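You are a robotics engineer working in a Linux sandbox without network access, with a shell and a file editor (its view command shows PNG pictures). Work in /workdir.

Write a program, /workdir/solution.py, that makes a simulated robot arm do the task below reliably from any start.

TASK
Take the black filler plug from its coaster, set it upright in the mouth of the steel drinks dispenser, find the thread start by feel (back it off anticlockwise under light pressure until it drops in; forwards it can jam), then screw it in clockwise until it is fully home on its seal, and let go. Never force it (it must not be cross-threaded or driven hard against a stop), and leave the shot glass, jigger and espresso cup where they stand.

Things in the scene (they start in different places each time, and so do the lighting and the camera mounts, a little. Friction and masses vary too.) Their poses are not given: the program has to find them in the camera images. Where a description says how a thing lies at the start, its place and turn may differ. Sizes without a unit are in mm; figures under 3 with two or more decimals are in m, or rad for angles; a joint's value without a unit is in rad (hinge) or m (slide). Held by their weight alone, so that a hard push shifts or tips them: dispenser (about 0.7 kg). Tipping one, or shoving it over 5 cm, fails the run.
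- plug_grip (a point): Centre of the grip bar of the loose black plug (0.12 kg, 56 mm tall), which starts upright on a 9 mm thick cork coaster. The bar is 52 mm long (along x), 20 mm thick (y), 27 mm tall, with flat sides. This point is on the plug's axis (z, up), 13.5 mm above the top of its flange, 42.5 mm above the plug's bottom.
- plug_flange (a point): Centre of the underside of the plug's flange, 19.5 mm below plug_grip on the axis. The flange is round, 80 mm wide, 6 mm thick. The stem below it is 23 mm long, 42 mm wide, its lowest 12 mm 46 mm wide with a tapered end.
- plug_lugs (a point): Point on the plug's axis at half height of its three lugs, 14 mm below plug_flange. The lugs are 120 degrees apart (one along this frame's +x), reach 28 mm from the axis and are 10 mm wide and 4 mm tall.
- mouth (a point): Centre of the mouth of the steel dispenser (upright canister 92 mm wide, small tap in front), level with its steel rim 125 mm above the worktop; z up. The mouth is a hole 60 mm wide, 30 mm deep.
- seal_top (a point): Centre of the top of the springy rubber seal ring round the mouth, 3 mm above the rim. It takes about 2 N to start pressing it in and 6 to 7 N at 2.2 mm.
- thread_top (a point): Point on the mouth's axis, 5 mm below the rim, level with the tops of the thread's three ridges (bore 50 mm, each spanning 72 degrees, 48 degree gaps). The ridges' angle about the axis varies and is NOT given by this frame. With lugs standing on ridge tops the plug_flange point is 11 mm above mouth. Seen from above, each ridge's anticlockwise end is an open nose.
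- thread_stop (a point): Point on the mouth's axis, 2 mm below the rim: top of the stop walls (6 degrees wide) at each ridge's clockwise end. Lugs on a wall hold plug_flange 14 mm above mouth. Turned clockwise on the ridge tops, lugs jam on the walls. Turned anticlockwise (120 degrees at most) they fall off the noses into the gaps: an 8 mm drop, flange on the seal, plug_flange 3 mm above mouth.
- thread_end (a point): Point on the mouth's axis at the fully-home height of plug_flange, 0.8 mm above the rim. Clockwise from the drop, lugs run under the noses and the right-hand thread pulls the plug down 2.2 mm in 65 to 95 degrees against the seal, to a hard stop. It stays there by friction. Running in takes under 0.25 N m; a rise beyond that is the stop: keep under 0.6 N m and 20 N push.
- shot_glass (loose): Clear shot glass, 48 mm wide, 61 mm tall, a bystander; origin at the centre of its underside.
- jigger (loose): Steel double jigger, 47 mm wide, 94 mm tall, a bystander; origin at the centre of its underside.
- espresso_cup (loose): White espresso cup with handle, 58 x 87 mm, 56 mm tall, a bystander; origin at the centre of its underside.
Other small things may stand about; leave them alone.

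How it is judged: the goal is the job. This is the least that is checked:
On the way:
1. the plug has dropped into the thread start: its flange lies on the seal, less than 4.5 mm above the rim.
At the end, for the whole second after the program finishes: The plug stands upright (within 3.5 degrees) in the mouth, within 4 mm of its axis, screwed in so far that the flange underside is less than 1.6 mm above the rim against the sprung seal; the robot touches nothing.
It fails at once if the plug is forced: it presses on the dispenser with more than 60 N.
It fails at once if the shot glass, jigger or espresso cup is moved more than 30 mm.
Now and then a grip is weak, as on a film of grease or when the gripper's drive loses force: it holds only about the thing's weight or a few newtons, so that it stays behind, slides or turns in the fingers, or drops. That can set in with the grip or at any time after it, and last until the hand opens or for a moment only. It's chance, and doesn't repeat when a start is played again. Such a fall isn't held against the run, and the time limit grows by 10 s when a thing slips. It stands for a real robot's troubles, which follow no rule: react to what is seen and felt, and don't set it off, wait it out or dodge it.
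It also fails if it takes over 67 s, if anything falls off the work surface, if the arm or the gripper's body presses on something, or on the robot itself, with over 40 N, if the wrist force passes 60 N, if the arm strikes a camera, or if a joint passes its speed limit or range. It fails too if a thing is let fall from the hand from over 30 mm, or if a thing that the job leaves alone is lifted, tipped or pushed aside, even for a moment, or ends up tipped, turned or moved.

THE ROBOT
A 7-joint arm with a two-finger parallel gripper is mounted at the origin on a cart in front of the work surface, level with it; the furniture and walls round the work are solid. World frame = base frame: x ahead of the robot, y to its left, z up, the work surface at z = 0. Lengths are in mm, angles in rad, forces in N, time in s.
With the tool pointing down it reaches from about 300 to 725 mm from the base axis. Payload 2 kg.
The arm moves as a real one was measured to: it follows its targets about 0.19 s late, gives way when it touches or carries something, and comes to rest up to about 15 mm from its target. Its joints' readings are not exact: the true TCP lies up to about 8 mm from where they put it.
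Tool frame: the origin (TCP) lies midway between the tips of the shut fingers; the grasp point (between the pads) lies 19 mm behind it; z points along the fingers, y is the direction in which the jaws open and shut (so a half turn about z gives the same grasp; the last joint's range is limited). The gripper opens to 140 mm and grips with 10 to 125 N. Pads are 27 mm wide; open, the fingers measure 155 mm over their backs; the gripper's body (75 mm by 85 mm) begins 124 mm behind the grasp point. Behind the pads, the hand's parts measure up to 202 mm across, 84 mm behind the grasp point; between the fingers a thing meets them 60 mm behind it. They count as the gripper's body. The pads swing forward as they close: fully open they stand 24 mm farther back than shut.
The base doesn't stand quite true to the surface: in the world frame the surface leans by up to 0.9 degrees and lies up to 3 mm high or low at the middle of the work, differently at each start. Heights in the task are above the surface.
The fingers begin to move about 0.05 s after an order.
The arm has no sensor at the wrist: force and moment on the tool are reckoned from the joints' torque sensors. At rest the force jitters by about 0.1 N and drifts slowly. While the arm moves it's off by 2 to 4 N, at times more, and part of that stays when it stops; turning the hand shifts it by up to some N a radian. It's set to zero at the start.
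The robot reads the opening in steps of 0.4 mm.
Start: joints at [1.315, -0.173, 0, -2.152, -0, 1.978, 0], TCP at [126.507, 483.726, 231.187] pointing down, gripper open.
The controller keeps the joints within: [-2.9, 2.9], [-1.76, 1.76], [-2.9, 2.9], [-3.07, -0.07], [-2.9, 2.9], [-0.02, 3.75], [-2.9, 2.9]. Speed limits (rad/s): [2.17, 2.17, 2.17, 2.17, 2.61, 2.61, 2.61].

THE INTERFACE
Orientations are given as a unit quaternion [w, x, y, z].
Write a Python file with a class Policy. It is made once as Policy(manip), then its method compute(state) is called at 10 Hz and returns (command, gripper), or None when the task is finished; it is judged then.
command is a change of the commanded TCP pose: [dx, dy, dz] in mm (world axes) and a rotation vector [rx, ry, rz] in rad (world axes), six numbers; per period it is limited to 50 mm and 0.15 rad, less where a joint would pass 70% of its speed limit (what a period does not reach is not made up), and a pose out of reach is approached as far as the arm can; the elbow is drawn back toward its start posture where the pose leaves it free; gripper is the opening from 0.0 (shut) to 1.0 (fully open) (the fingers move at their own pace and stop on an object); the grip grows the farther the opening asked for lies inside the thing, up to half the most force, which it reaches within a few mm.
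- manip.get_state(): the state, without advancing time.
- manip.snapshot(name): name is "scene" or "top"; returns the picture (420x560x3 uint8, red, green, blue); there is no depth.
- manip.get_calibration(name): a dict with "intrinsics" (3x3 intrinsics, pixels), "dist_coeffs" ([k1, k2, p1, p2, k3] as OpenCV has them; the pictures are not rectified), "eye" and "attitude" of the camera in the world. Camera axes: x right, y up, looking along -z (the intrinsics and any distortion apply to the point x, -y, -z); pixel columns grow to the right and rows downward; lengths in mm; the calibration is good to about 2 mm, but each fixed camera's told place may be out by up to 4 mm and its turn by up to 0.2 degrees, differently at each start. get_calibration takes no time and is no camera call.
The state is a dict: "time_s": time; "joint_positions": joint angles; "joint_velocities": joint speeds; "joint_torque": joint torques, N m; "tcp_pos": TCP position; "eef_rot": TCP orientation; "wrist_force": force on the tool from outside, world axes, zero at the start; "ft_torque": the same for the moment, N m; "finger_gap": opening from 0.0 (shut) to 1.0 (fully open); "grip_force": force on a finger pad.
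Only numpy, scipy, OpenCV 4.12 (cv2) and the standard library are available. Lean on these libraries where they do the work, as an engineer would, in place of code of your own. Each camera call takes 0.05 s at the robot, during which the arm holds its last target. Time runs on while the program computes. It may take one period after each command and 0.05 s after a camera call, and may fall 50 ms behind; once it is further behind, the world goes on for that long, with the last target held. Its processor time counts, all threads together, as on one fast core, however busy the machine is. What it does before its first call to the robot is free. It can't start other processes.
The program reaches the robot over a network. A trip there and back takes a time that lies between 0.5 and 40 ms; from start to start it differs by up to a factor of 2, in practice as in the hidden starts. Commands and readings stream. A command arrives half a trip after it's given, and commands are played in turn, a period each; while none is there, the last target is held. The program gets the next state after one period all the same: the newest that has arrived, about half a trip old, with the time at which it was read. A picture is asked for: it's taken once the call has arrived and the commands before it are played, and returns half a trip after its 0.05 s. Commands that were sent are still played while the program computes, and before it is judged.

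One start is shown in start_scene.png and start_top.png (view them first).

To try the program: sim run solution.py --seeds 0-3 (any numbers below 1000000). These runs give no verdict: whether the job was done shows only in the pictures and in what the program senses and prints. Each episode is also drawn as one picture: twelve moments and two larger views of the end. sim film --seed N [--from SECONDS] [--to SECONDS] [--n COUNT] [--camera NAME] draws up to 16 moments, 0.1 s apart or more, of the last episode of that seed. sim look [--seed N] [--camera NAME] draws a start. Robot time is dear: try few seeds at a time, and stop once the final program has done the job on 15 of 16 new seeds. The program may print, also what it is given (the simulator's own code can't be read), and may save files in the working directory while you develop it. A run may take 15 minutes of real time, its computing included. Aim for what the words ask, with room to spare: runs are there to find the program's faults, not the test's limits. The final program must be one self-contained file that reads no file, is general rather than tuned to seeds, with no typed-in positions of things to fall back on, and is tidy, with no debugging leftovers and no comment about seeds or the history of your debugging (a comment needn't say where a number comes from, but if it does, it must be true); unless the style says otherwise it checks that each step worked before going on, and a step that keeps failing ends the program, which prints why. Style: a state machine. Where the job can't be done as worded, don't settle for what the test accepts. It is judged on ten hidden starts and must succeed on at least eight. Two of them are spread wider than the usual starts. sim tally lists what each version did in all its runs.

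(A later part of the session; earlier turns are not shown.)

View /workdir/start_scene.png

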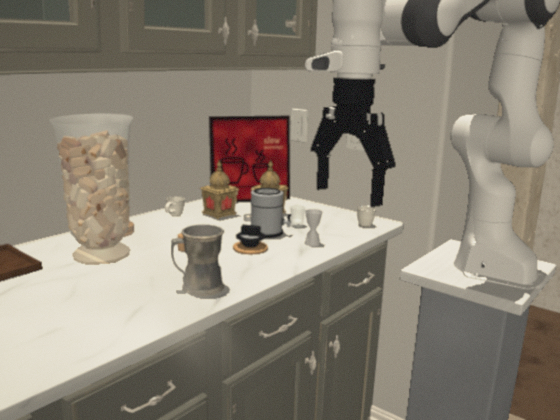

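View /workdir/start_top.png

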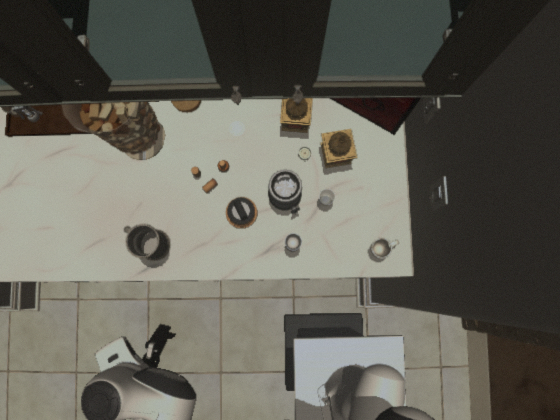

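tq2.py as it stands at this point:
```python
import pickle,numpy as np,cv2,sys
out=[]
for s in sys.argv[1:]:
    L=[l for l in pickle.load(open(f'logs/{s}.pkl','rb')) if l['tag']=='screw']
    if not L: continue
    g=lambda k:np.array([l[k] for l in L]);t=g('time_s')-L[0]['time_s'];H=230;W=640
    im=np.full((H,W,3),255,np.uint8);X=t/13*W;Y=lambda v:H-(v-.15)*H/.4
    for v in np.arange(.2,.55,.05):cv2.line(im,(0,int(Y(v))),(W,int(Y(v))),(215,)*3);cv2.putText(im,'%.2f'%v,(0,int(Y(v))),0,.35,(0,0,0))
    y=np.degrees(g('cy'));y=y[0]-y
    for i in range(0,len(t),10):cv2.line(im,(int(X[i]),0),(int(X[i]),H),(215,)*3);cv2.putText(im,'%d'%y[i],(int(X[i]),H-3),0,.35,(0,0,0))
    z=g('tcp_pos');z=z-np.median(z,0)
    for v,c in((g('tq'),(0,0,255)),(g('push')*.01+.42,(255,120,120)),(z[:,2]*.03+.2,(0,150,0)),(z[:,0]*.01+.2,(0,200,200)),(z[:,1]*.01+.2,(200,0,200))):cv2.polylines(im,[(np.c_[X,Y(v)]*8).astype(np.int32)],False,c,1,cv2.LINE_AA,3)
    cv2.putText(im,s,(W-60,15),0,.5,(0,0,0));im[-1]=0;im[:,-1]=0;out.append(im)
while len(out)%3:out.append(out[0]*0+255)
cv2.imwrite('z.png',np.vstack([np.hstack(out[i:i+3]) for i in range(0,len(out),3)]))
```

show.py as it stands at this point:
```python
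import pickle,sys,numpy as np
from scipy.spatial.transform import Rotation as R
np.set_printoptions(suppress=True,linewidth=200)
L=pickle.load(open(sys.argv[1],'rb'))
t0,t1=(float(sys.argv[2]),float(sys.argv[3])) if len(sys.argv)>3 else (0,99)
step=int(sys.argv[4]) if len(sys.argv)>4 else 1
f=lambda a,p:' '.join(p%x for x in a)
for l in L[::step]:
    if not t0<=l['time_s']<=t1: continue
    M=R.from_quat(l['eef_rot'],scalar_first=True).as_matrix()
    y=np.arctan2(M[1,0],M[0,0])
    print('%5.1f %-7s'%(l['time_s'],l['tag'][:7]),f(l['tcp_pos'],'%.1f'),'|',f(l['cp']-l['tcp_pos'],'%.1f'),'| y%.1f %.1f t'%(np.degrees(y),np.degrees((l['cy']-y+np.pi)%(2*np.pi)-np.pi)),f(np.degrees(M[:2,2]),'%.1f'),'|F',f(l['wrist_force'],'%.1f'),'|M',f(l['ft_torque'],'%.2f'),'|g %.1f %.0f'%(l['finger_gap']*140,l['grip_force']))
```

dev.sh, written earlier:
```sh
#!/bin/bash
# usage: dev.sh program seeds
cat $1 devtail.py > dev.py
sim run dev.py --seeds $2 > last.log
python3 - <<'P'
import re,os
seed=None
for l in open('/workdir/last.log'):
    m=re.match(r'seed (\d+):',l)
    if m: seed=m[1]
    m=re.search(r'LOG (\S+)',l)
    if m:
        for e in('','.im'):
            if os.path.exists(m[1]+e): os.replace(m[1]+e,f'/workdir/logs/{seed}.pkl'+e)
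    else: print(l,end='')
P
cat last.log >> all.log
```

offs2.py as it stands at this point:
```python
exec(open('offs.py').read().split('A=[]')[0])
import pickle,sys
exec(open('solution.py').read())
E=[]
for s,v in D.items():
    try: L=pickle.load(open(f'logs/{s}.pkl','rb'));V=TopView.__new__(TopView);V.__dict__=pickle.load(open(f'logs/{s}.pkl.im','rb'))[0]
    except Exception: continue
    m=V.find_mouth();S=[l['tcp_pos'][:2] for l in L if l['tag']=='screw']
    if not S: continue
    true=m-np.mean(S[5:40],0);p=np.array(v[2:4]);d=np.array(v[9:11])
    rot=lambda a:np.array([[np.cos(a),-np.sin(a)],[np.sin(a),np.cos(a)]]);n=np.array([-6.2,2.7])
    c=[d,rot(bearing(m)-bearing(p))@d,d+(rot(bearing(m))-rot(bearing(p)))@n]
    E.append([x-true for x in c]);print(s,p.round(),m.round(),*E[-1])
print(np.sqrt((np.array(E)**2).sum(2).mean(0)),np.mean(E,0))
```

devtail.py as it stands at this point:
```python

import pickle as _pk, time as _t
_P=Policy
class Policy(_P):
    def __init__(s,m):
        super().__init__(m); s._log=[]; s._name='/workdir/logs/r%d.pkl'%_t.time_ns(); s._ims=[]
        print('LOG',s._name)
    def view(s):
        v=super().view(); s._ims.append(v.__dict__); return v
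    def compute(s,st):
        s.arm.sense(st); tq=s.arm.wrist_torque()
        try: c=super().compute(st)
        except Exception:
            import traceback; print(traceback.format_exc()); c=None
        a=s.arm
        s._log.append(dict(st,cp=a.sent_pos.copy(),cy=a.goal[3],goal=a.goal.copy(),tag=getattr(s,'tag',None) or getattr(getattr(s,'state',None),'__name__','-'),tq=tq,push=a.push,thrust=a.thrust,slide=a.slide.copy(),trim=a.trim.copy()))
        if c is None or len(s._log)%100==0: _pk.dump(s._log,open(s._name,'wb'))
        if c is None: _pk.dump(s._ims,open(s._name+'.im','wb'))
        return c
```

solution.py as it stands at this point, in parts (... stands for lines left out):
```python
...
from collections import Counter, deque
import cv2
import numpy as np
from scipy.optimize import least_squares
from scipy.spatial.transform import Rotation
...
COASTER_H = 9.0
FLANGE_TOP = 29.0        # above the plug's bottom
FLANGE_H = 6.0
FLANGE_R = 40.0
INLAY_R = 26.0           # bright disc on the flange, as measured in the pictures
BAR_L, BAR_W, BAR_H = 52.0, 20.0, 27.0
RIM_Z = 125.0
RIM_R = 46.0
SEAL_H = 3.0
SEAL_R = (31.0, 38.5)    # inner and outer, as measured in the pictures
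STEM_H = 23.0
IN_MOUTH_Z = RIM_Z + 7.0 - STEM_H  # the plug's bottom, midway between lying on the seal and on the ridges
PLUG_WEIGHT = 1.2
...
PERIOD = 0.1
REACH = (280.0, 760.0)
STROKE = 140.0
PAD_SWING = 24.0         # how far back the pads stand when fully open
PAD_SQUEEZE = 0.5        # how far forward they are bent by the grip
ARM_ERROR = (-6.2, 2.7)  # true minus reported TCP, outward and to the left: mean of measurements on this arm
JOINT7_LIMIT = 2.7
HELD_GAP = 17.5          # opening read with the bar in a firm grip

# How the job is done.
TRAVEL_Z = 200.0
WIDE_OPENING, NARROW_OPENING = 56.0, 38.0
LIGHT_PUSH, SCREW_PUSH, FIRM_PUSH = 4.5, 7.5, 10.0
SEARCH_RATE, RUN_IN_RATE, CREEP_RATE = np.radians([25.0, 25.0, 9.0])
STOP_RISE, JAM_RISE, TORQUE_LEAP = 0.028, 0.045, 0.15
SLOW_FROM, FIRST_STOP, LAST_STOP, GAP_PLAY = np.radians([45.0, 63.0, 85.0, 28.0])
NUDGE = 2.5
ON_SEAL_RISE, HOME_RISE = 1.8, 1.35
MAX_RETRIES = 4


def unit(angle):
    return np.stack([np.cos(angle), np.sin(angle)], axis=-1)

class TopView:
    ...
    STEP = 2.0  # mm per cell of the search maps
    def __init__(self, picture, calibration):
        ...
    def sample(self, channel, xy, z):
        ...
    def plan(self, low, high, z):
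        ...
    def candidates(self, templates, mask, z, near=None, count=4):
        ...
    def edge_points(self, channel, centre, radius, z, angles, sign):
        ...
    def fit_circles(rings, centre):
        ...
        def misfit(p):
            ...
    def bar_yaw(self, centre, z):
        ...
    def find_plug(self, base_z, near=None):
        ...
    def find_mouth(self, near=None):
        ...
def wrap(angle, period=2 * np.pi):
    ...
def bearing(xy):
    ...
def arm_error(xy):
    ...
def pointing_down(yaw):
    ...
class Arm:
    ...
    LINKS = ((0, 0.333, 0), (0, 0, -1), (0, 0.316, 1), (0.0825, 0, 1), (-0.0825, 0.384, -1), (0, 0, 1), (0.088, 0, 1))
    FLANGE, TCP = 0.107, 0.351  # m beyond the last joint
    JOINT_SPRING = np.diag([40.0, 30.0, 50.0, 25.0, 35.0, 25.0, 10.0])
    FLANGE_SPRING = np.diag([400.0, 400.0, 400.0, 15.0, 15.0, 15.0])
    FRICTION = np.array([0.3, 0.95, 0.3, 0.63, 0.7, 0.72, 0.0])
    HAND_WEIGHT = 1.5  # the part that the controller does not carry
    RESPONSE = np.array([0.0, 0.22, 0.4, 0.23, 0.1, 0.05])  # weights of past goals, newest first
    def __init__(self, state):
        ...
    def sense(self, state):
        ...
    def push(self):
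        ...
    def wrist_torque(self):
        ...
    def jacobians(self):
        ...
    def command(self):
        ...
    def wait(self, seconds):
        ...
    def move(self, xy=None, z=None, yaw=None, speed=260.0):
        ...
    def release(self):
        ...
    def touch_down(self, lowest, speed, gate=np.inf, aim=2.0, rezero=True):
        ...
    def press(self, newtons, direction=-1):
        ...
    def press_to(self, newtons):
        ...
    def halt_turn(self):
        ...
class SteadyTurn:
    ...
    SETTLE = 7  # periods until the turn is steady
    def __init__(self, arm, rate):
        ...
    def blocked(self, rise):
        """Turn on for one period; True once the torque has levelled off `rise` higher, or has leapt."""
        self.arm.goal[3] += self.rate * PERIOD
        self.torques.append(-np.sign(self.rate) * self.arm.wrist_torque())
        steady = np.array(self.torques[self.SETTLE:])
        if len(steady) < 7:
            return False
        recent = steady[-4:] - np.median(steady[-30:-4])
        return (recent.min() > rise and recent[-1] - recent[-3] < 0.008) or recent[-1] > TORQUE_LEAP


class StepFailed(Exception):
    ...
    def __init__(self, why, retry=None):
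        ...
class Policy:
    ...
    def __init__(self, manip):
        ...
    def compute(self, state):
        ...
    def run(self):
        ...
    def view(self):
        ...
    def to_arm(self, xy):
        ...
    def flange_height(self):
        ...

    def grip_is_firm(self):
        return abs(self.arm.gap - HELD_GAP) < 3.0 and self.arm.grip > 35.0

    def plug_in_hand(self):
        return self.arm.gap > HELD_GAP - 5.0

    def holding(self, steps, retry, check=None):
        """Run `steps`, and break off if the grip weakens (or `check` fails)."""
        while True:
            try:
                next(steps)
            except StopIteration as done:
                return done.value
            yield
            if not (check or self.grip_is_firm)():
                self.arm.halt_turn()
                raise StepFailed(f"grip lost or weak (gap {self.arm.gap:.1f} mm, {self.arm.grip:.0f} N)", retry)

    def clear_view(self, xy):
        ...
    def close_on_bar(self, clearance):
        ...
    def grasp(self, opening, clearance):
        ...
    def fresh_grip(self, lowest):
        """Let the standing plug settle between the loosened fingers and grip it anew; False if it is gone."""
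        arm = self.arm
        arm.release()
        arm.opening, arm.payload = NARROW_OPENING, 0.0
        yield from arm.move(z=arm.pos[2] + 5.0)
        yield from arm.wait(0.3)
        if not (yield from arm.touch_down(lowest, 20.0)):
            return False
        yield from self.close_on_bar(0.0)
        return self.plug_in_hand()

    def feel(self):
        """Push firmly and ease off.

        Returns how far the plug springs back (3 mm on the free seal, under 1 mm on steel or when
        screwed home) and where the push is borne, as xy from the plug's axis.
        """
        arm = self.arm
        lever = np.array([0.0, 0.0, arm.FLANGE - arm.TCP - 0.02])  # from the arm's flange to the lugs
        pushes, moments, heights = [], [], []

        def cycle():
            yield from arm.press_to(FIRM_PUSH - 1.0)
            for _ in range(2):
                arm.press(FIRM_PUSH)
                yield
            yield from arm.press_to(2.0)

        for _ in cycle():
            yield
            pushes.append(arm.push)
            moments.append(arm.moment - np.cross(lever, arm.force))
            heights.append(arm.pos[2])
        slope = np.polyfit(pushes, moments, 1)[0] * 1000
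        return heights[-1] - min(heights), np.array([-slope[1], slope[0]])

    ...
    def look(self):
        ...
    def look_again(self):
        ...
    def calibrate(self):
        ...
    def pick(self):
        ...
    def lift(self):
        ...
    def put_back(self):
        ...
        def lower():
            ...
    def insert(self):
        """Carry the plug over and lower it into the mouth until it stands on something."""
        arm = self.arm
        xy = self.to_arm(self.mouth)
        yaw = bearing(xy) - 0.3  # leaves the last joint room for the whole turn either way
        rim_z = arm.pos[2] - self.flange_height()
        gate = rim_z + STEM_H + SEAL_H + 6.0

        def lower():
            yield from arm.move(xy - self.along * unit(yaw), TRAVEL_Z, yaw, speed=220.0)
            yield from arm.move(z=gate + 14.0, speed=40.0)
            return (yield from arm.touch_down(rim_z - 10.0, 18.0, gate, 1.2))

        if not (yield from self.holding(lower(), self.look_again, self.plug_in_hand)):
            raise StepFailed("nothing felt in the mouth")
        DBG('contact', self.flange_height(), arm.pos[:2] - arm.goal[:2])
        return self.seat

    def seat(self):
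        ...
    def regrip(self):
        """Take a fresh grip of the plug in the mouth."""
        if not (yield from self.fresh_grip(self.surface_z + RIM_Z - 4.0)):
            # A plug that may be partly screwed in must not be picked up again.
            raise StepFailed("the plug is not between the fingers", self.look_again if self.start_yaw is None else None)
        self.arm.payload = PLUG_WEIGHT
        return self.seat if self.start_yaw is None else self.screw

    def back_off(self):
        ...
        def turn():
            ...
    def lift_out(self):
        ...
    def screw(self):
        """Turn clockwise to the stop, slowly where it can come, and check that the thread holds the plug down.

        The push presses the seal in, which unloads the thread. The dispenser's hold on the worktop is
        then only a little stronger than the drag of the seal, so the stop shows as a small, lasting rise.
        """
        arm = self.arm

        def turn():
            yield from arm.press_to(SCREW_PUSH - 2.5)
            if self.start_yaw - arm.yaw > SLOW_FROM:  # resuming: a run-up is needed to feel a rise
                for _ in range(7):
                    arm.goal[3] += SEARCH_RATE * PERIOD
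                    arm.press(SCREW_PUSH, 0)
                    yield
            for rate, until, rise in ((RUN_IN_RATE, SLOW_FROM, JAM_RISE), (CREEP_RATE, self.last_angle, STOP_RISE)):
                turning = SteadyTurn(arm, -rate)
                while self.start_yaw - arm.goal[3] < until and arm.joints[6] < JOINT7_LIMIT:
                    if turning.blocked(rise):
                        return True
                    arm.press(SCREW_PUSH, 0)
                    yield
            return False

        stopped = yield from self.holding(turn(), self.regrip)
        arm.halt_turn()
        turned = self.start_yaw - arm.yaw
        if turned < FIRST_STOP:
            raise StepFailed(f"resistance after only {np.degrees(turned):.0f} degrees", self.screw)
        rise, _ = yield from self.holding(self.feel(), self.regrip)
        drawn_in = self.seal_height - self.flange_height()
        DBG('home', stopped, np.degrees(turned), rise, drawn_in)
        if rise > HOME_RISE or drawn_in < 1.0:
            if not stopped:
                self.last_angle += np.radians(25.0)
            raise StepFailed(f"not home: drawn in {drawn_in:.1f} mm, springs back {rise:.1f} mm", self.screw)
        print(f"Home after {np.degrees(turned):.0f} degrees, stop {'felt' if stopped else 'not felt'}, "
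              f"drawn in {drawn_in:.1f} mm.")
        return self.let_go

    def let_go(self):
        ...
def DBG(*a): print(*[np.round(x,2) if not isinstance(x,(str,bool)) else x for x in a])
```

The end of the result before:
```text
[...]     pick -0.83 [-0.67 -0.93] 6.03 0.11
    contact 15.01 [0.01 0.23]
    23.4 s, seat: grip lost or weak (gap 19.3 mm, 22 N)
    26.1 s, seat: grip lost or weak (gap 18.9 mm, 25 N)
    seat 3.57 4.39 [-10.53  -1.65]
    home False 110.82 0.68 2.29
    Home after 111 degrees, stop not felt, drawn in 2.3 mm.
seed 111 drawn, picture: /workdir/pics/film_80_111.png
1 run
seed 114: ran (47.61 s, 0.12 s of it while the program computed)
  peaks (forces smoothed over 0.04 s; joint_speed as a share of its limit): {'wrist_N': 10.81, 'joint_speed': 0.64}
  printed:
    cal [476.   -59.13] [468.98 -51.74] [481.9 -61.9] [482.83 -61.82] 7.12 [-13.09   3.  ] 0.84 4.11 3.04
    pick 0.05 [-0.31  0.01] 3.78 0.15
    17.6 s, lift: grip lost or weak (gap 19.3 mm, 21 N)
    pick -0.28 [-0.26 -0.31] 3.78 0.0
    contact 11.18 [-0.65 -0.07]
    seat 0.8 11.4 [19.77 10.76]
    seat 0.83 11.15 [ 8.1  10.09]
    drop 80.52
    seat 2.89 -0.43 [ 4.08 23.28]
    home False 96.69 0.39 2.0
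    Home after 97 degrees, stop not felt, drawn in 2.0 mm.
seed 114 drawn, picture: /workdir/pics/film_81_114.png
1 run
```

```bash
cd /workdir; python3 tq2.py 120 111 114; python3 show.py logs/111.pkl 22.5 29 2; python3 - <<'E'
import pickle
for s in(111,120):
    L=pickle.load(open(f'/workdir/logs/{s}.pkl','rb'));print([(round(l['time_s'],1),l['tag'][:4],round(l['grip_force'])) for a,l in zip(L,L[1:]) if abs(a['grip_force']-l['grip_force'])>12])
E
```

View /workdir/z.png

```text
 22.5 insert  551.6 -32.6 164.1 | 6.3 -2.0 -5.4 | y-20.4 -0.2 t 0.0 0.0 |F -2.0 -3.1 -0.3 |M 0.28 -0.06 0.01 |g 19.3 21
 22.7 insert  551.7 -33.0 160.5 | 6.3 -1.3 -5.4 | y-20.4 -0.2 t 0.0 0.0 |F -2.0 -2.7 -0.7 |M 0.27 -0.08 -0.00 |g 19.3 21
 22.9 insert  551.7 -32.9 156.9 | 6.3 -1.2 -5.4 | y-20.4 -0.2 t 0.0 0.0 |F -1.2 -2.7 -0.1 |M 0.24 0.01 0.02 |g 19.3 21
 23.1 insert  551.7 -32.7 153.3 | 6.3 -1.2 -5.4 | y-20.4 -0.2 t 0.0 0.0 |F -1.1 -2.9 -0.2 |M 0.19 0.06 0.03 |g 19.3 21
 23.3 seat    551.7 -32.7 152.2 | 3.0 -1.1 -7.4 | y-20.4 -0.2 t 0.0 0.0 |F -1.8 -2.8 2.8 |M 0.23 0.37 0.03 |g 19.3 21
 23.5 regrip  551.8 -32.8 151.8 | -3.6 -3.2 10.5 | y-20.4 0.0 t 0.1 0.0 |F -0.5 -1.3 2.7 |M 0.66 -0.06 0.00 |g 23.1 1
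 23.7 regrip  551.6 -32.3 152.3 | -3.1 -4.3 10.6 | y-20.3 -0.0 t -0.0 0.1 |F -1.4 -2.7 0.1 |M 0.25 -0.02 0.02 |g 38.2 0
 23.9 regrip  551.9 -32.4 155.5 | -3.1 -4.6 6.8 | y-20.4 -0.0 t -0.0 0.1 |F -1.7 -2.6 0.4 |M 0.23 -0.02 0.01 |g 38.2 0
 24.1 regrip  552.1 -32.9 156.3 | 4.6 -3.2 -4.5 | y-20.3 -0.0 t 0.1 0.0 |F -1.3 -2.8 -0.3 |M 0.26 0.02 0.02 |g 38.2 0
 24.3 regrip  551.8 -33.0 155.7 | 4.9 -2.3 -7.9 | y-20.3 -0.0 t 0.0 0.0 |F -1.1 -2.2 0.5 |M 0.22 0.00 0.02 |g 38.2 0
 24.5 regrip  551.4 -32.8 152.4 | 5.4 -2.2 -8.9 | y-20.3 -0.1 t -0.0 0.0 |F -1.5 -2.6 1.4 |M 0.22 -0.02 -0.00 |g 38.2 0
 24.7 regrip  551.3 -32.7 147.8 | 5.6 -2.2 -8.4 | y-20.3 -0.1 t -0.1 0.0 |F -1.5 -2.7 0.5 |M 0.28 -0.04 0.03 |g 38.2 0
 24.9 regrip  551.4 -32.8 143.4 | 5.5 -2.1 -8.0 | y-20.3 -0.1 t -0.1 0.0 |F -1.7 -2.5 -0.1 |M 0.27 -0.06 -0.01 |g 38.2 0
 25.1 regrip  551.6 -32.9 139.8 | 5.4 -1.8 -8.3 | y-20.3 -0.1 t -0.0 0.0 |F -2.2 -2.0 2.2 |M 0.20 0.16 0.00 |g 38.2 1
 25.3 regrip  551.6 -32.9 139.1 | -3.0 -2.1 8.6 | y-20.3 -0.1 t -0.0 0.0 |F -2.9 -2.3 3.4 |M 0.18 0.33 0.00 |g 38.2 2
 25.5 regrip  551.7 -32.8 139.5 | 0.0 -2.3 5.2 | y-20.3 -0.1 t 0.0 0.0 |F -2.2 -2.2 1.8 |M 0.15 0.24 0.02 |g 38.2 1
 25.7 regrip  552.3 -33.5 141.2 | 0.3 -1.4 2.6 | y-20.4 -0.0 t 0.1 -0.0 |F -1.9 -1.9 1.9 |M 0.28 -0.06 0.01 |g 17.4 63
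 25.9 regrip  552.4 -33.3 141.4 | 0.3 -1.5 2.2 | y-20.4 -0.0 t 0.2 0.0 |F -2.0 -2.3 1.8 |M 0.05 0.06 0.01 |g 17.4 63
 26.1 regrip  552.4 -33.4 141.4 | -3.9 -1.5 8.2 | y-20.4 0.0 t 0.2 0.0 |F -2.2 -2.3 1.5 |M 0.05 0.06 -0.00 |g 18.9 25
 26.3 regrip  552.4 -33.1 141.4 | -4.2 -2.4 12.1 | y-20.3 -0.0 t 0.1 0.0 |F -1.9 -2.4 0.0 |M 0.23 -0.12 -0.00 |g 37.8 0
 26.5 regrip  551.6 -32.3 143.6 | -2.2 -3.7 8.3 | y-20.3 -0.1 t -0.1 0.0 |F -2.1 -2.8 0.0 |M 0.30 -0.08 0.02 |g 38.2 0
 26.7 regrip  552.0 -32.3 146.0 | 4.6 -4.4 -2.7 | y-20.3 -0.1 t 0.0 0.0 |F -1.8 -3.1 -0.2 |M 0.30 -0.04 0.04 |g 38.2 0
 26.9 regrip  551.9 -32.9 146.0 | 4.6 -3.7 -6.7 | y-20.3 -0.0 t 0.0 0.1 |F -1.3 -2.7 0.1 |M 0.28 -0.04 0.02 |g 38.2 0
 27.1 regrip  551.4 -33.0 144.0 | 5.2 -3.3 -9.0 | y-20.3 -0.0 t -0.0 0.1 |F -1.6 -3.1 0.4 |M 0.30 -0.01 0.03 |g 38.2 0
 27.3 regrip  551.3 -32.8 139.8 | 5.4 -3.4 -9.0 | y-20.3 -0.0 t -0.1 0.1 |F -1.7 -3.2 3.2 |M 0.16 0.24 0.04 |g 38.2 1
 27.5 regrip  551.3 -32.9 139.0 | -2.9 -3.1 8.5 | y-20.3 -0.0 t -0.0 0.1 |F -1.9 -2.6 5.0 |M 0.20 0.45 0.02 |g 38.2 2
 27.7 regrip  551.4 -32.8 139.4 | 0.8 -3.0 4.9 | y-20.3 -0.0 t 0.0 0.1 |F -1.9 -3.1 3.5 |M 0.19 0.30 0.03 |g 38.2 1
 27.9 regrip  552.1 -32.8 141.1 | 0.4 -2.5 2.4 | y-20.3 -0.1 t 0.1 0.0 |F -1.7 -3.0 2.7 |M 0.19 0.24 0.02 |g 17.4 63
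 28.1 regrip  552.2 -32.8 141.1 | 0.5 -2.4 2.2 | y-20.3 -0.1 t 0.1 0.0 |F -1.9 -3.2 2.7 |M 0.20 0.22 0.02 |g 17.4 63
 28.3 seat    552.2 -32.8 141.1 | 2.4 -2.3 -7.1 | y-20.3 -0.1 t 0.1 0.0 |F -1.7 -3.2 2.6 |M 0.19 0.23 0.02 |g 17.4 63
 28.5 seat    552.0 -32.8 141.0 | -0.8 -2.1 -15.0 | y-20.3 -0.1 t 0.1 0.1 |F -0.9 -3.4 3.1 |M 0.18 -0.07 0.04 |g 17.4 63
 28.7 seat    551.8 -32.7 139.2 | -3.4 -2.0 -21.7 | y-20.3 -0.1 t -0.0 0.1 |F -0.4 -3.2 6.2 |M 0.08 -0.15 0.05 |g 17.4 63
 28.9 seat    551.8 -32.7 138.4 | -3.0 -2.1 -20.8 | y-20.3 -0.1 t -0.1 0.1 |F -1.7 -3.4 11.7 |M 0.03 0.28 0.04 |g 17.4 64
[(7.2, 'cali', 63), (10.7, 'cali', 0), (18.1, 'pick', 62), (19.6, 'inse', 25), (23.5, 'regr', 1), (25.7, 'regr', 63), (26.0, 'seat', 25), (26.2, 'regr', 0), (27.9, 'regr', 63), (41.0, 'let_', 0)]
[(5.3, 'cali', 14), (6.3, 'cali', 64), (9.8, 'cali', 0), (16.4, 'pick', 63), (18.1, 'inse', 39), (23.6, 'regr', 1), (25.2, 'regr', 63), (48.0, 'let_', 0)]
```

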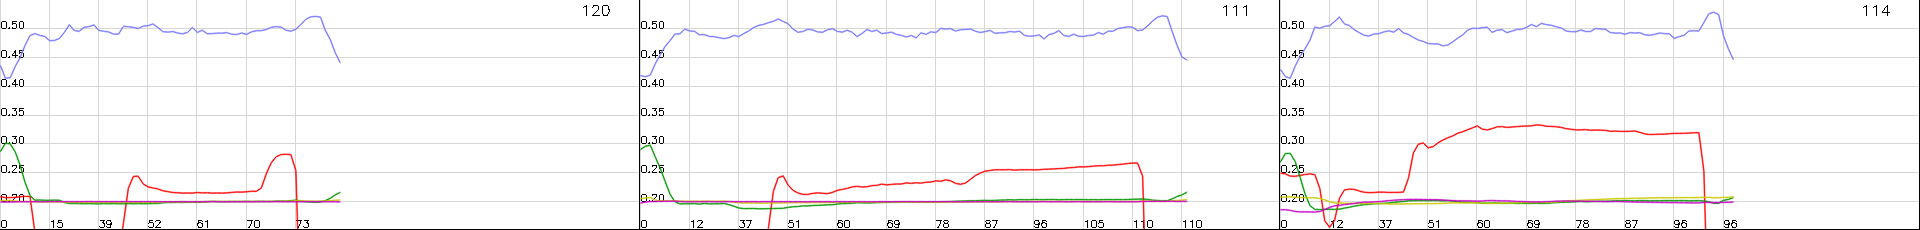

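```bash
cd /workdir; python3 - <<'E'
exec(open('/workdir/ed.py').read())
rep('''        yield from self.close_on_bar(0.0)
        return self.plug_in_hand()
''','''        yield from self.close_on_bar(0.0)
        arm.payload = PLUG_WEIGHT
        arm.zero -= PLUG_WEIGHT  # it was taken with an empty hand
        return self.plug_in_hand()
''')
rep('''        self.arm.payload = PLUG_WEIGHT
        return self.seat if''','''        return self.seat if''')
rep("= 1.8, 1.35","= 1.7, 1.35")
rep("yaw = bearing(xy) - 0.3","yaw = bearing(xy) + 0.1")
save()
E
cat >> devtail.py <<'E'
    def let_go(s):
        yield from _P.let_go(s)
        s.tag='devlook'
        yield from s.clear_view(s.mouth); yield from s.arm.wait(.2)
        print('final',s.view().find_plug(RIM_Z+.8-STEM_H,s.mouth),s.mouth.round(1))
E
cat > spin.py <<'E'
import pickle,sys,numpy as np,cv2
exec(open('solution.py').read())
out=[]
for s in sys.argv[1:]:
    I=pickle.load(open(f'logs/{s}.pkl.im','rb'));V=[]
    for d in(I[0],I[-1]): v=TopView.__new__(TopView);v.__dict__=d;V.append(v)
    m=V[0].find_mouth();p=V[1].find_plug(102.8,m)
    if p is None: print(s,'no plug');p=(m,0)
    a=np.radians(np.arange(110,250,.5));r=np.arange(62,80,1.)
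    P=[v.sample(v.blue,c+r[:,None,None]*unit(a)[None],48.) for v,c in zip(V,(m,p[0]))]
    k=[cv2.GaussianBlur(x.mean(0)[None],(0,0),8)[0] for x in P];i=int(k[0].argmin());lo=max(i-30,0);t=P[0][:,lo:i+30]
    sc=cv2.matchTemplate(P[1],t,cv2.TM_CCOEFF_NORMED)[0]
    print(s,'spin cw %.1f (%.2f) shift'%((lo-sc.argmax())*.5,sc.max()),(p[0]-m).round(1))
    g=np.dstack(np.meshgrid(np.arange(70,-110,-.75),np.arange(90,-90,-.75),indexing='ij'))
    o=np.vstack([v.sample(v.red,m+g,48.) for v in V]).clip(0,255).astype(np.uint8);cv2.putText(o,s,(3,15),0,.5,255);out.append(o)
while len(out)>8 and len(out)%8: out.append(out[0]*0)
cv2.imwrite('z1.png',np.vstack([np.hstack(out[i:i+8]) for i in range(0,len(out),8)]))
E
./dev.sh solution.py 111-114; python3 spin.py 111 112 113 114; python3 tq2.py 111 112 113 114
```

View /workdir/z.png

View /workdir/z1.png

```text
seed 111: ran (50.47 s, 0.23 s of it while the program computed)
  peaks (forces smoothed over 0.04 s; joint_speed as a share of its limit): {'wrist_N': 12.5, 'joint_speed': 0.47}
  printed:
    cal [601.13 213.08] [595.71 207.  ] [608.34 212.78] [608.46 211.42] -3.49 [-9.33 -3.73] -0.38 6.19 2.45
    pick -0.82 [-0.67 -0.9 ] 6.03 0.1
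    18.8 s, lift: grip lost or weak (gap 19.7 mm, 10 N)
    pick -1.22 [-1.06 -1.  ] 6.03 0.07
    22.2 s, lift: grip lost or weak (gap 19.7 mm, 9 N)
    pick -1.03 [-0.95 -0.52] 6.03 0.4
    contact 16.45 [-0.12 -0.32]
    seat 0.71 14.96 [12.79 18.51]
    seat 0.96 14.8 [29.07 15.1 ]
    drop 71.91
    seat 2.18 4.0 [  8.58 -11.51]
    home True 72.47 0.6 1.96
    Home after 72 degrees, stop felt, drawn in 2.0 mm.
    final (array([542.63725667, -35.90456934]), np.float64(3.12413936106985)) [542.6 -33.8]
seed 112: ran (40.24 s, 0.19 s of it while the program computed)
  peaks (forces smoothed over 0.04 s; joint_speed as a share of its limit): {'wrist_N': 10.49, 'joint_speed': 0.63}
  printed:
    cal [482.1 339.5] [481.12 345.69] [489.64 340.8 ] [488.53 341.29] -3.89 [-4.82  1.5 ] -0.72 0.51 2.54
    pick 0.53 [-0.2  -0.87] 0.16 0.02
    contact 13.77 [0.33 0.25]
    seat 0.8 13.77 [  6.08 -15.24]
    seat 0.7 13.6 [-3.7  -6.22]
    drop 11.15
    seat 2.63 5.8 [  5.43 -43.76]
    home True 71.48 0.93 2.19
    Home after 71 degrees, stop felt, drawn in 2.2 mm.
    final (array([558.63867724,  72.43072058]), np.float64(2.303834612632515)) [559.9  69.8]
seed 113: ran (45.56 s, 0.31 s of it while the program computed)
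  peaks (forces smoothed over 0.04 s; joint_speed as a share of its limit): {'wrist_N': 10.68, 'joint_speed': 0.47}
  printed:
    cal [538.85 277.71] [545.48 278.3 ] [546.46 278.33] [547.05 277.99] 1.15 [-2.71  0.36] 0.56 6.71 2.51
    pick 0.18 [ 0.15 -0.62] 6.47 0.4
    contact 12.11 [ 0.15 -0.31]
    seat 0.64 12.26 [  4.82 -19.47]
    seat 0.58 12.05 [11.11 10.56]
    drop 91.71
    seat 3.53 2.15 [  9.75 -11.17]
    home True 69.57 0.99 2.95
    Home after 70 degrees, stop felt, drawn in 2.9 mm.
    final (array([501.76642883,  14.60390743]), np.float64(0.5061454830783556)) [502.3  12.6]
seed 114: ran (43.57 s, 0.22 s of it while the program computed)
  peaks (forces smoothed over 0.04 s; joint_speed as a share of its limit): {'wrist_N': 11.81, 'joint_speed': 0.52}
  printed:
    cal [476.   -59.13] [468.98 -51.74] [481.9 -61.9] [482.83 -61.82] 7.12 [-13.09   3.  ] 0.84 4.11 3.04
    pick 0.05 [-0.31  0.01] 3.78 0.15
    contact 8.06 [-0.47 -0.07]
    seat 0.6 8.18 [-5.29 23.94]
    drop 60.58
    seat 2.83 -0.6 [21.8  24.64]
    home False 96.69 0.45 1.64
    Home after 97 degrees, stop not felt, drawn in 1.6 mm.
    final (array([397.15990561, 330.69885256]), np.float64(0.13962634015954636)) [393.4 331.1]
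seed 111 drawn, picture: /workdir/pics/film_85_111.png
seed 112 drawn, picture: /workdir/pics/film_85_112.png
seed 113 drawn, picture: /workdir/pics/film_85_113.png
seed 114 drawn, picture: /workdir/pics/film_85_114.png
4 run
111 spin cw 6.5 (0.98) shift [ 0.  -2.1]
112 spin cw 3.5 (0.96) shift [-1.3  2.6]
113 spin cw 3.0 (0.99) shift [-0.5  2. ]
114 spin cw 45.5 (0.82) shift [ 3.7 -0.4]
```

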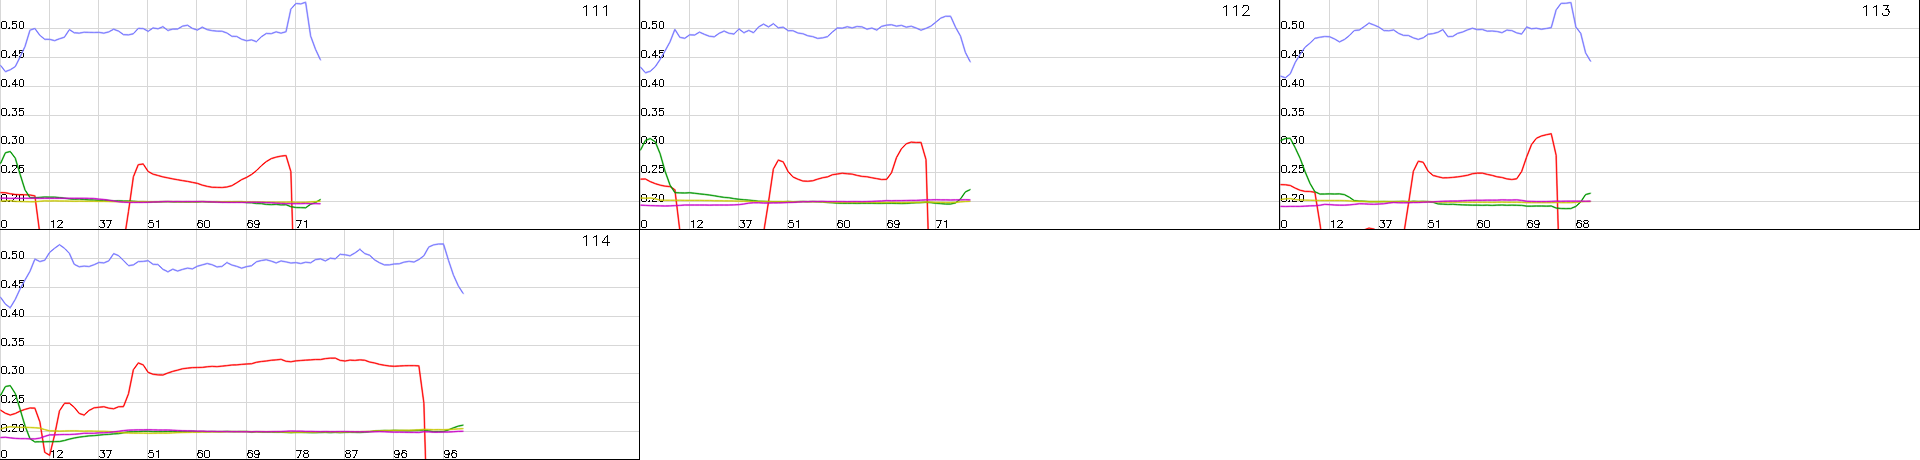

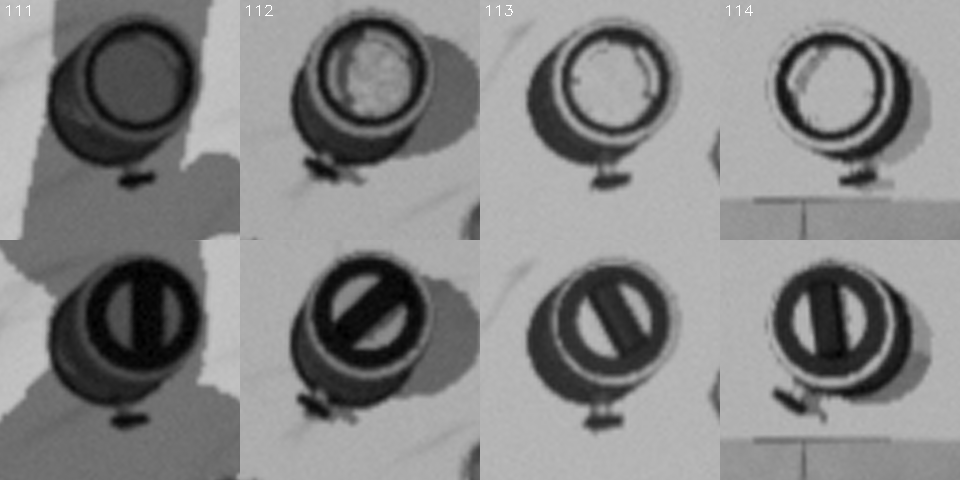

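```bash
cd /workdir; python3 - <<'E'
exec(open('/workdir/ed.py').read())
rep("WIDE_OPENING, NARROW_OPENING = 56.0, 38.0","WIDE_OPENING, NARROW_OPENING, LOOSE_OPENING = 56.0, 38.0, 21.5")
rep('''    def holding(self''','''    def bar_is_caged(self):
        return BAR_W - 5.0 < self.arm.gap < LOOSE_OPENING + 3.0

    def holding(self''')
rep("def feel(self):","def feel(self, eased=2.0):");rep("arm.press_to(2.0)","arm.press_to(eased)")
rep('''            yield from arm.press_to(SCREW_PUSH - 2.5)
''','''            arm.opening, arm.payload = LOOSE_OPENING, 0.0
            yield from arm.press_to(SCREW_PUSH - 2.5)
''')
rep("stopped = yield from self.holding(turn(), self.regrip)","stopped = yield from self.holding(turn(), self.regrip, self.bar_is_caged)")
rep("rise, _ = yield from self.holding(self.feel(), self.regrip)","rise, _ = yield from self.feel(eased=3.0)")
rep("DBG('home', stopped, np.degrees(turned), rise, drawn_in)","DBG('home', stopped, np.degrees(turned), rise, drawn_in, _)")
save()
E
./dev.sh solution.py 111-114|grep -vE '^ +(cal|pick)'; python3 spin.py 111 112 113 114; python3 tq2.py 111 112 113 114
```

View /workdir/z.png

```text
seed 111: ran (41.98 s, 0.35 s of it while the program computed)
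  peaks (forces smoothed over 0.04 s; joint_speed as a share of its limit): {'wrist_N': 12.26, 'joint_speed': 0.47}
  printed:
    contact 14.59 [0.15 0.07]
    seat 0.79 12.74 [-4.43 -2.61]
    drop 74.25
    seat 3.62 5.61 [  0.28 -16.44]
    home True 79.6 1.15 3.77 [-9.12  3.09]
    Home after 80 degrees, stop felt, drawn in 3.8 mm.
    final (array([541.45812532, -33.09406429]), np.float64(3.1066860685499065)) [542.6 -33.8]
seed 112: ran (40.24 s, 0.19 s of it while the program computed)
  peaks (forces smoothed over 0.04 s; joint_speed as a share of its limit): {'wrist_N': 10.49, 'joint_speed': 0.63}
  printed:
    contact 13.77 [0.33 0.25]
    seat 0.8 13.77 [  6.08 -15.24]
    seat 0.7 13.6 [-3.7  -6.22]
    drop 11.15
    seat 2.63 5.8 [  5.43 -43.76]
    home True 71.49 1.22 2.46 [-6.27  4.32]
    Home after 71 degrees, stop felt, drawn in 2.5 mm.
    final (array([557.84310869,  72.51997598]), np.float64(2.3387411976724017)) [559.9  69.8]
seed 113: ran (45.67 s, 0.22 s of it while the program computed)
  peaks (forces smoothed over 0.04 s; joint_speed as a share of its limit): {'wrist_N': 11.3, 'joint_speed': 0.47}
  printed:
    contact 12.16 [ 0.2  -0.29]
    seat 0.6 12.19 [14.68 -7.14]
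    seat 0.64 12.04 [ 6.99 18.73]
    drop 94.33
    seat 3.11 1.72 [  4.37 -17.78]
    home True 75.14 1.17 3.15 [  6.58 -35.56]
    Home after 75 degrees, stop felt, drawn in 3.2 mm.
    final (array([500.15461458,  11.6445247 ]), np.float64(0.5061454830783556)) [502.3  12.6]
seed 114: ran (41.21 s, 0.26 s of it while the program computed)
  peaks (forces smoothed over 0.04 s; joint_speed as a share of its limit): {'wrist_N': 11.94, 'joint_speed': 0.52}
  printed:
    contact 8.07 [-0.44 -0.06]
    seat 0.6 8.19 [-4.21 16.28]
    drop 60.57
    seat 2.81 -0.6 [ 7.21 16.8 ]
    home True 77.81 1.12 2.52 [ 8.44 -4.83]
    Home after 78 degrees, stop felt, drawn in 2.5 mm.
    final (array([395.76795352, 331.01609749]), np.float64(0.5235987755982988)) [393.4 331.1]
seed 111 drawn, picture: /workdir/pics/film_89_111.png
seed 112 drawn, picture: /workdir/pics/film_89_112.png
seed 113 drawn, picture: /workdir/pics/film_89_113.png
seed 114 drawn, picture: /workdir/pics/film_89_114.png
4 run
111 spin cw 5.0 (0.97) shift [-1.1  0.7]
112 spin cw 2.5 (0.94) shift [-2.1  2.7]
113 spin cw 5.5 (0.95) shift [-2.2 -1. ]
114 spin cw 7.5 (0.92) shift [ 2.3 -0.1]
```

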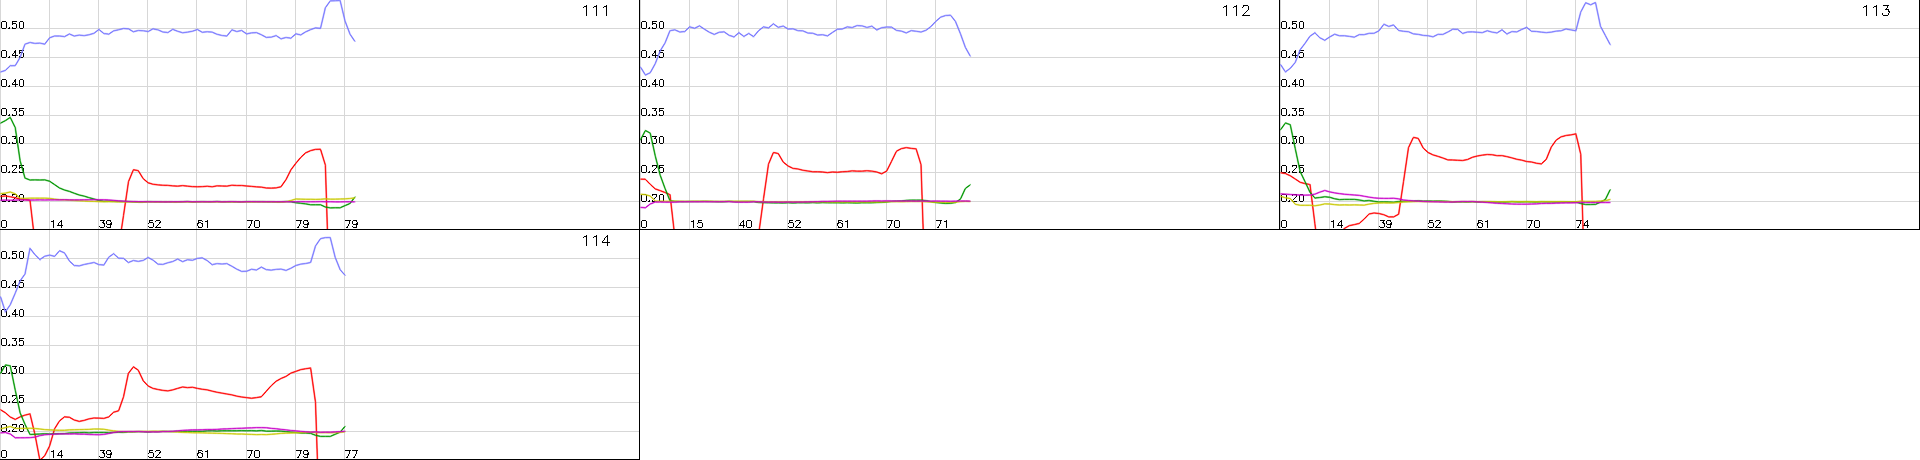

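```bash
cd /workdir; python3 - <<'E'
exec(open('/workdir/ed.py').read())
rep("= 1.7, 1.35","= 1.7, 1.6");rep("0.028, 0.045","0.025, 0.045");rep("[45.0, 63.0,","[45.0, 64.0,")
rep("np.median(steady[-30:-4])","np.percentile(steady[-30:-4], 30)")
save()
base=s+'''
_Q=Policy
class Policy(_Q):
    f=0
    def compute(s,st):
        c=super().compute(st)
        if c is None: return c
        a=s.arm; n=s.state.__name__; cmd,g=c
%s
        return cmd,g
'''
F=dict(A='''        if n=='lift' and s.f==0:
            g=24/140; 
            if a.pos[2]>60: s.f=1; g=0
''',
C='''        if n=='lift' and s.f==0 and a.pos[2]>44: s.f=1
''',
D='''        if n=='lift' and s.f==0: s.f=1; s.mouth=s.mouth+[4.5,-4.5]
''',
B='''        if n=='insert' and s.f<1 and np.linalg.norm(a.pos[:2]-s.plug[0])>70: s.f=1; g=30/140
''')
open('fD.py','w').write(base%F['D']);open('fB.py','w').write(base%F['B'])
# plug left behind: grip reading faked firm while the fingers are loose
open('fA.py','w').write((base%F['A']).replace("        c=super().compute(st)\n","        if s.state.__name__=='lift' and s.f==0: st=dict(st,grip_force=60,finger_gap=17.5/140)\n        c=super().compute(st)\n"))
# plug held 14 mm low in the fingers, unknown to the program
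open('fC.py','w').write(s+'''
_c=Policy.close_on_bar
def cb(s,cl):
    if s.state.__name__=='pick':
        r=yield from _c(s,14.0); s.tip_clearance=0; return r
    return (yield from _c(s,cl))
Policy.close_on_bar=cb
''')
E
for p in "A 20" "C 21" "D 22" "B 23"; do set -- $p; echo == $1; ./dev.sh f$1.py $2 | grep -vE '^ +(cal|pick)'; done; python3 spin.py 20 21 22
```

```text
== A
seed 20: stopped at 0.00 s: the program stopped with an error, or used up its computing time (0.0 s)
  peaks (forces smoothed over 0.04 s; joint_speed as a share of its limit): {'wrist_N': 0.0, 'joint_speed': 0.0}
  printed:
    Traceback (most recent call last):
      File "/workdir/dev.py", line 3, in <module>
        _P=Policy
           ^^^^^^
    NameError: name 'Policy' is not defined
1 run
== C
seed 21: stopped at 0.00 s: the program stopped with an error, or used up its computing time (0.0 s)
  peaks (forces smoothed over 0.04 s; joint_speed as a share of its limit): {'wrist_N': 0.0, 'joint_speed': 0.0}
  printed:
    Traceback (most recent call last):
      File "/workdir/dev.py", line 3, in <module>
        _P=Policy
           ^^^^^^
    NameError: name 'Policy' is not defined
1 run
== D
seed 22: stopped at 0.00 s: the program stopped with an error, or used up its computing time (0.0 s)
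  peaks (forces smoothed over 0.04 s; joint_speed as a share of its limit): {'wrist_N': 0.0, 'joint_speed': 0.0}
  printed:
    Traceback (most recent call last):
      File "/workdir/dev.py", line 3, in <module>
        _P=Policy
           ^^^^^^
    NameError: name 'Policy' is not defined
1 run
== B
seed 23: stopped at 0.00 s: the program stopped with an error, or used up its computing time (0.0 s)
  peaks (forces smoothed over 0.04 s; joint_speed as a share of its limit): {'wrist_N': 0.0, 'joint_speed': 0.0}
  printed:
    Traceback (most recent call last):
      File "/workdir/dev.py", line 3, in <module>
        _P=Policy
           ^^^^^^
    NameError: name 'Policy' is not defined
1 run
Traceback (most recent call last):
  File "<stdin>", line 26, in <module>
ValueError: unsupported format character 'p' (0x70) at index 9836
cat: fA.py: No such file or directory
cat: fC.py: No such file or directory
cat: fB.py: No such file or directory
Traceback (most recent call last):
  File "/workdir/spin.py", line 5, in <module>
    I=pickle.load(open(f'logs/{s}.pkl.im','rb'));V=[]
                  ~~~~^^^^^^^^^^^^^^^^^^^^^^^^^
FileNotFoundError: [Errno 2] No such file or directory: 'logs/20.pkl.im'
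```

```bash
cd /workdir; cat > mkf.py <<'E'
s=open('solution.py').read()
base=s+'''
_Q=Policy
class Policy(_Q):
    f=0
    def compute(s,st):
        c=_Q.compute(s,st)
        if c is None: return c
        a=s.arm; n=s.state.__name__ if s.state else ''; cmd,g=c
@@
        return cmd,g
'''
F=dict(A='''        if n=='lift' and s.f==0:
            g=24/140
            if a.pos[2]>60: s.f=1; g=0
''',
D='''        if n=='lift' and s.f==0: s.f=1; s.mouth=s.mouth+[4.5,-4.5]
''',
B='''        if n=='insert' and s.f<2 and np.linalg.norm(a.pos[:2]-s.plug[0])>70: s.f+=1; g=30/140
''')
for k in 'DB': open(f'f{k}.py','w').write(base.replace('@@',F[k]))
open('fA.py','w').write(base.replace('@@',F['A']).replace("        c=_Q.compute(s,st)\n","        if s.state.__name__=='lift' and s.f==0: st=dict(st,grip_force=60,finger_gap=17.5/140)\n        c=_Q.compute(s,st)\n"))
open('fC.py','w').write(s+'''
_c=Policy.close_on_bar
def cb(s,cl):
    if s.state.__name__=='pick':
        r=yield from _c(s,14.0); s.tip_clearance=0; return r
    return (yield from _c(s,cl))
Policy.close_on_bar=cb
''')
E
python3 mkf.py; grep -n "1.7, 1.6" solution.py && for p in "A 20" "C 21" "D 22" "B 23"; do set -- $p; echo == $1; ./dev.sh f$1.py $2 | grep -vE '^ +(cal|pick)'; done; python3 spin.py 20 21 22
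```

```text
47:ON_SEAL_RISE, HOME_RISE = 1.7, 1.6
== A
seed 20: ran (45.23 s, 0.25 s of it while the program computed)
  peaks (forces smoothed over 0.04 s; joint_speed as a share of its limit): {'wrist_N': 11.16, 'joint_speed': 0.64}
  printed:
    17.4 s, lift: grip lost or weak (gap 18.1 mm, 0 N)
    17.5 s, put_back: grip lost or weak (gap 0.4 mm, 0 N)
    contact 10.85 [-0.15 -0.87]
    seat 2.67 0.74 [38.32 -8.21]
    home True 89.45 0.91 2.77 [16.34 -3.74]
    Home after 89 degrees, stop felt, drawn in 2.8 mm.
    final (array([412.94928976, 293.51427631]), np.float64(2.3387411976724017)) [413.7 291.8]
seed 20 drawn, picture: /workdir/pics/film_94_20.png
1 run
== C
seed 21: ran (47.69 s, 0.24 s of it while the program computed)
  peaks (forces smoothed over 0.04 s; joint_speed as a share of its limit): {'wrist_N': 11.9, 'joint_speed': 0.47}
  printed:
    contact 20.54 [0.27 0.29]
    seat 3.95 19.81 [-50.95  -4.94]
    seat 2.55 18.42 [  2.55 -14.36]
    seat 2.42 18.24 [-15.04  -2.16]
    seat 1.88 17.76 [-27.69   7.42]
    31.6 s, seat: the plug stands too high (17.8 mm)
    seat 2.83 3.75 [3.15 4.55]
    home True 74.5 1.1 2.36 [-4.59 -2.14]
    Home after 75 degrees, stop felt, drawn in 2.4 mm.
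    final (array([537.82513486,  99.12074363]), np.float64(2.129301687433082)) [534.7  95.6]
seed 21 drawn, picture: /workdir/pics/film_95_21.png
1 run
== D
seed 22: ran (46.45 s, 0.21 s of it while the program computed)
  peaks (forces smoothed over 0.04 s; joint_speed as a share of its limit): {'wrist_N': 11.02, 'joint_speed': 0.45}
  printed:
    contact 17.8 [0.15 0.04]
    seat 0.79 17.89 [14.49 -0.17]
    seat 0.76 15.88 [13.09 -4.69]
    seat 0.68 13.85 [-4.35 -7.38]
    drop 87.9
    seat 2.86 2.51 [ 14.62 -19.8 ]
    home True 76.84 0.99 2.37 [ 3.58 -8.77]
    Home after 77 degrees, stop felt, drawn in 2.4 mm.
    final (array([462.2053964 , 257.68288679]), np.float64(0.8726646259971648)) [466.5 254.4]
seed 22 drawn, picture: /workdir/pics/film_96_22.png
1 run
== B
seed 23: ran (22.37 s, 0.41 s of it while the program computed)
  peaks (forces smoothed over 0.04 s; joint_speed as a share of its limit): {'wrist_N': 7.51, 'joint_speed': 0.61}
  printed:
    18.4 s, insert: grip lost or weak (gap 3.4 mm, 0 N)
    20.8 s, look_again: the plug does not stand upright anywhere in view
    Giving up in look_again: the plug does not stand upright anywhere in view
seed 23 drawn, picture: /workdir/pics/film_97_23.png
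1 run
20 spin cw 0.0 (0.98) shift [-0.9  1.9]
21 spin cw 5.0 (0.94) shift [3.1 3.6]
22 spin cw 6.0 (0.98) shift [ 0.2 -1.3]
```

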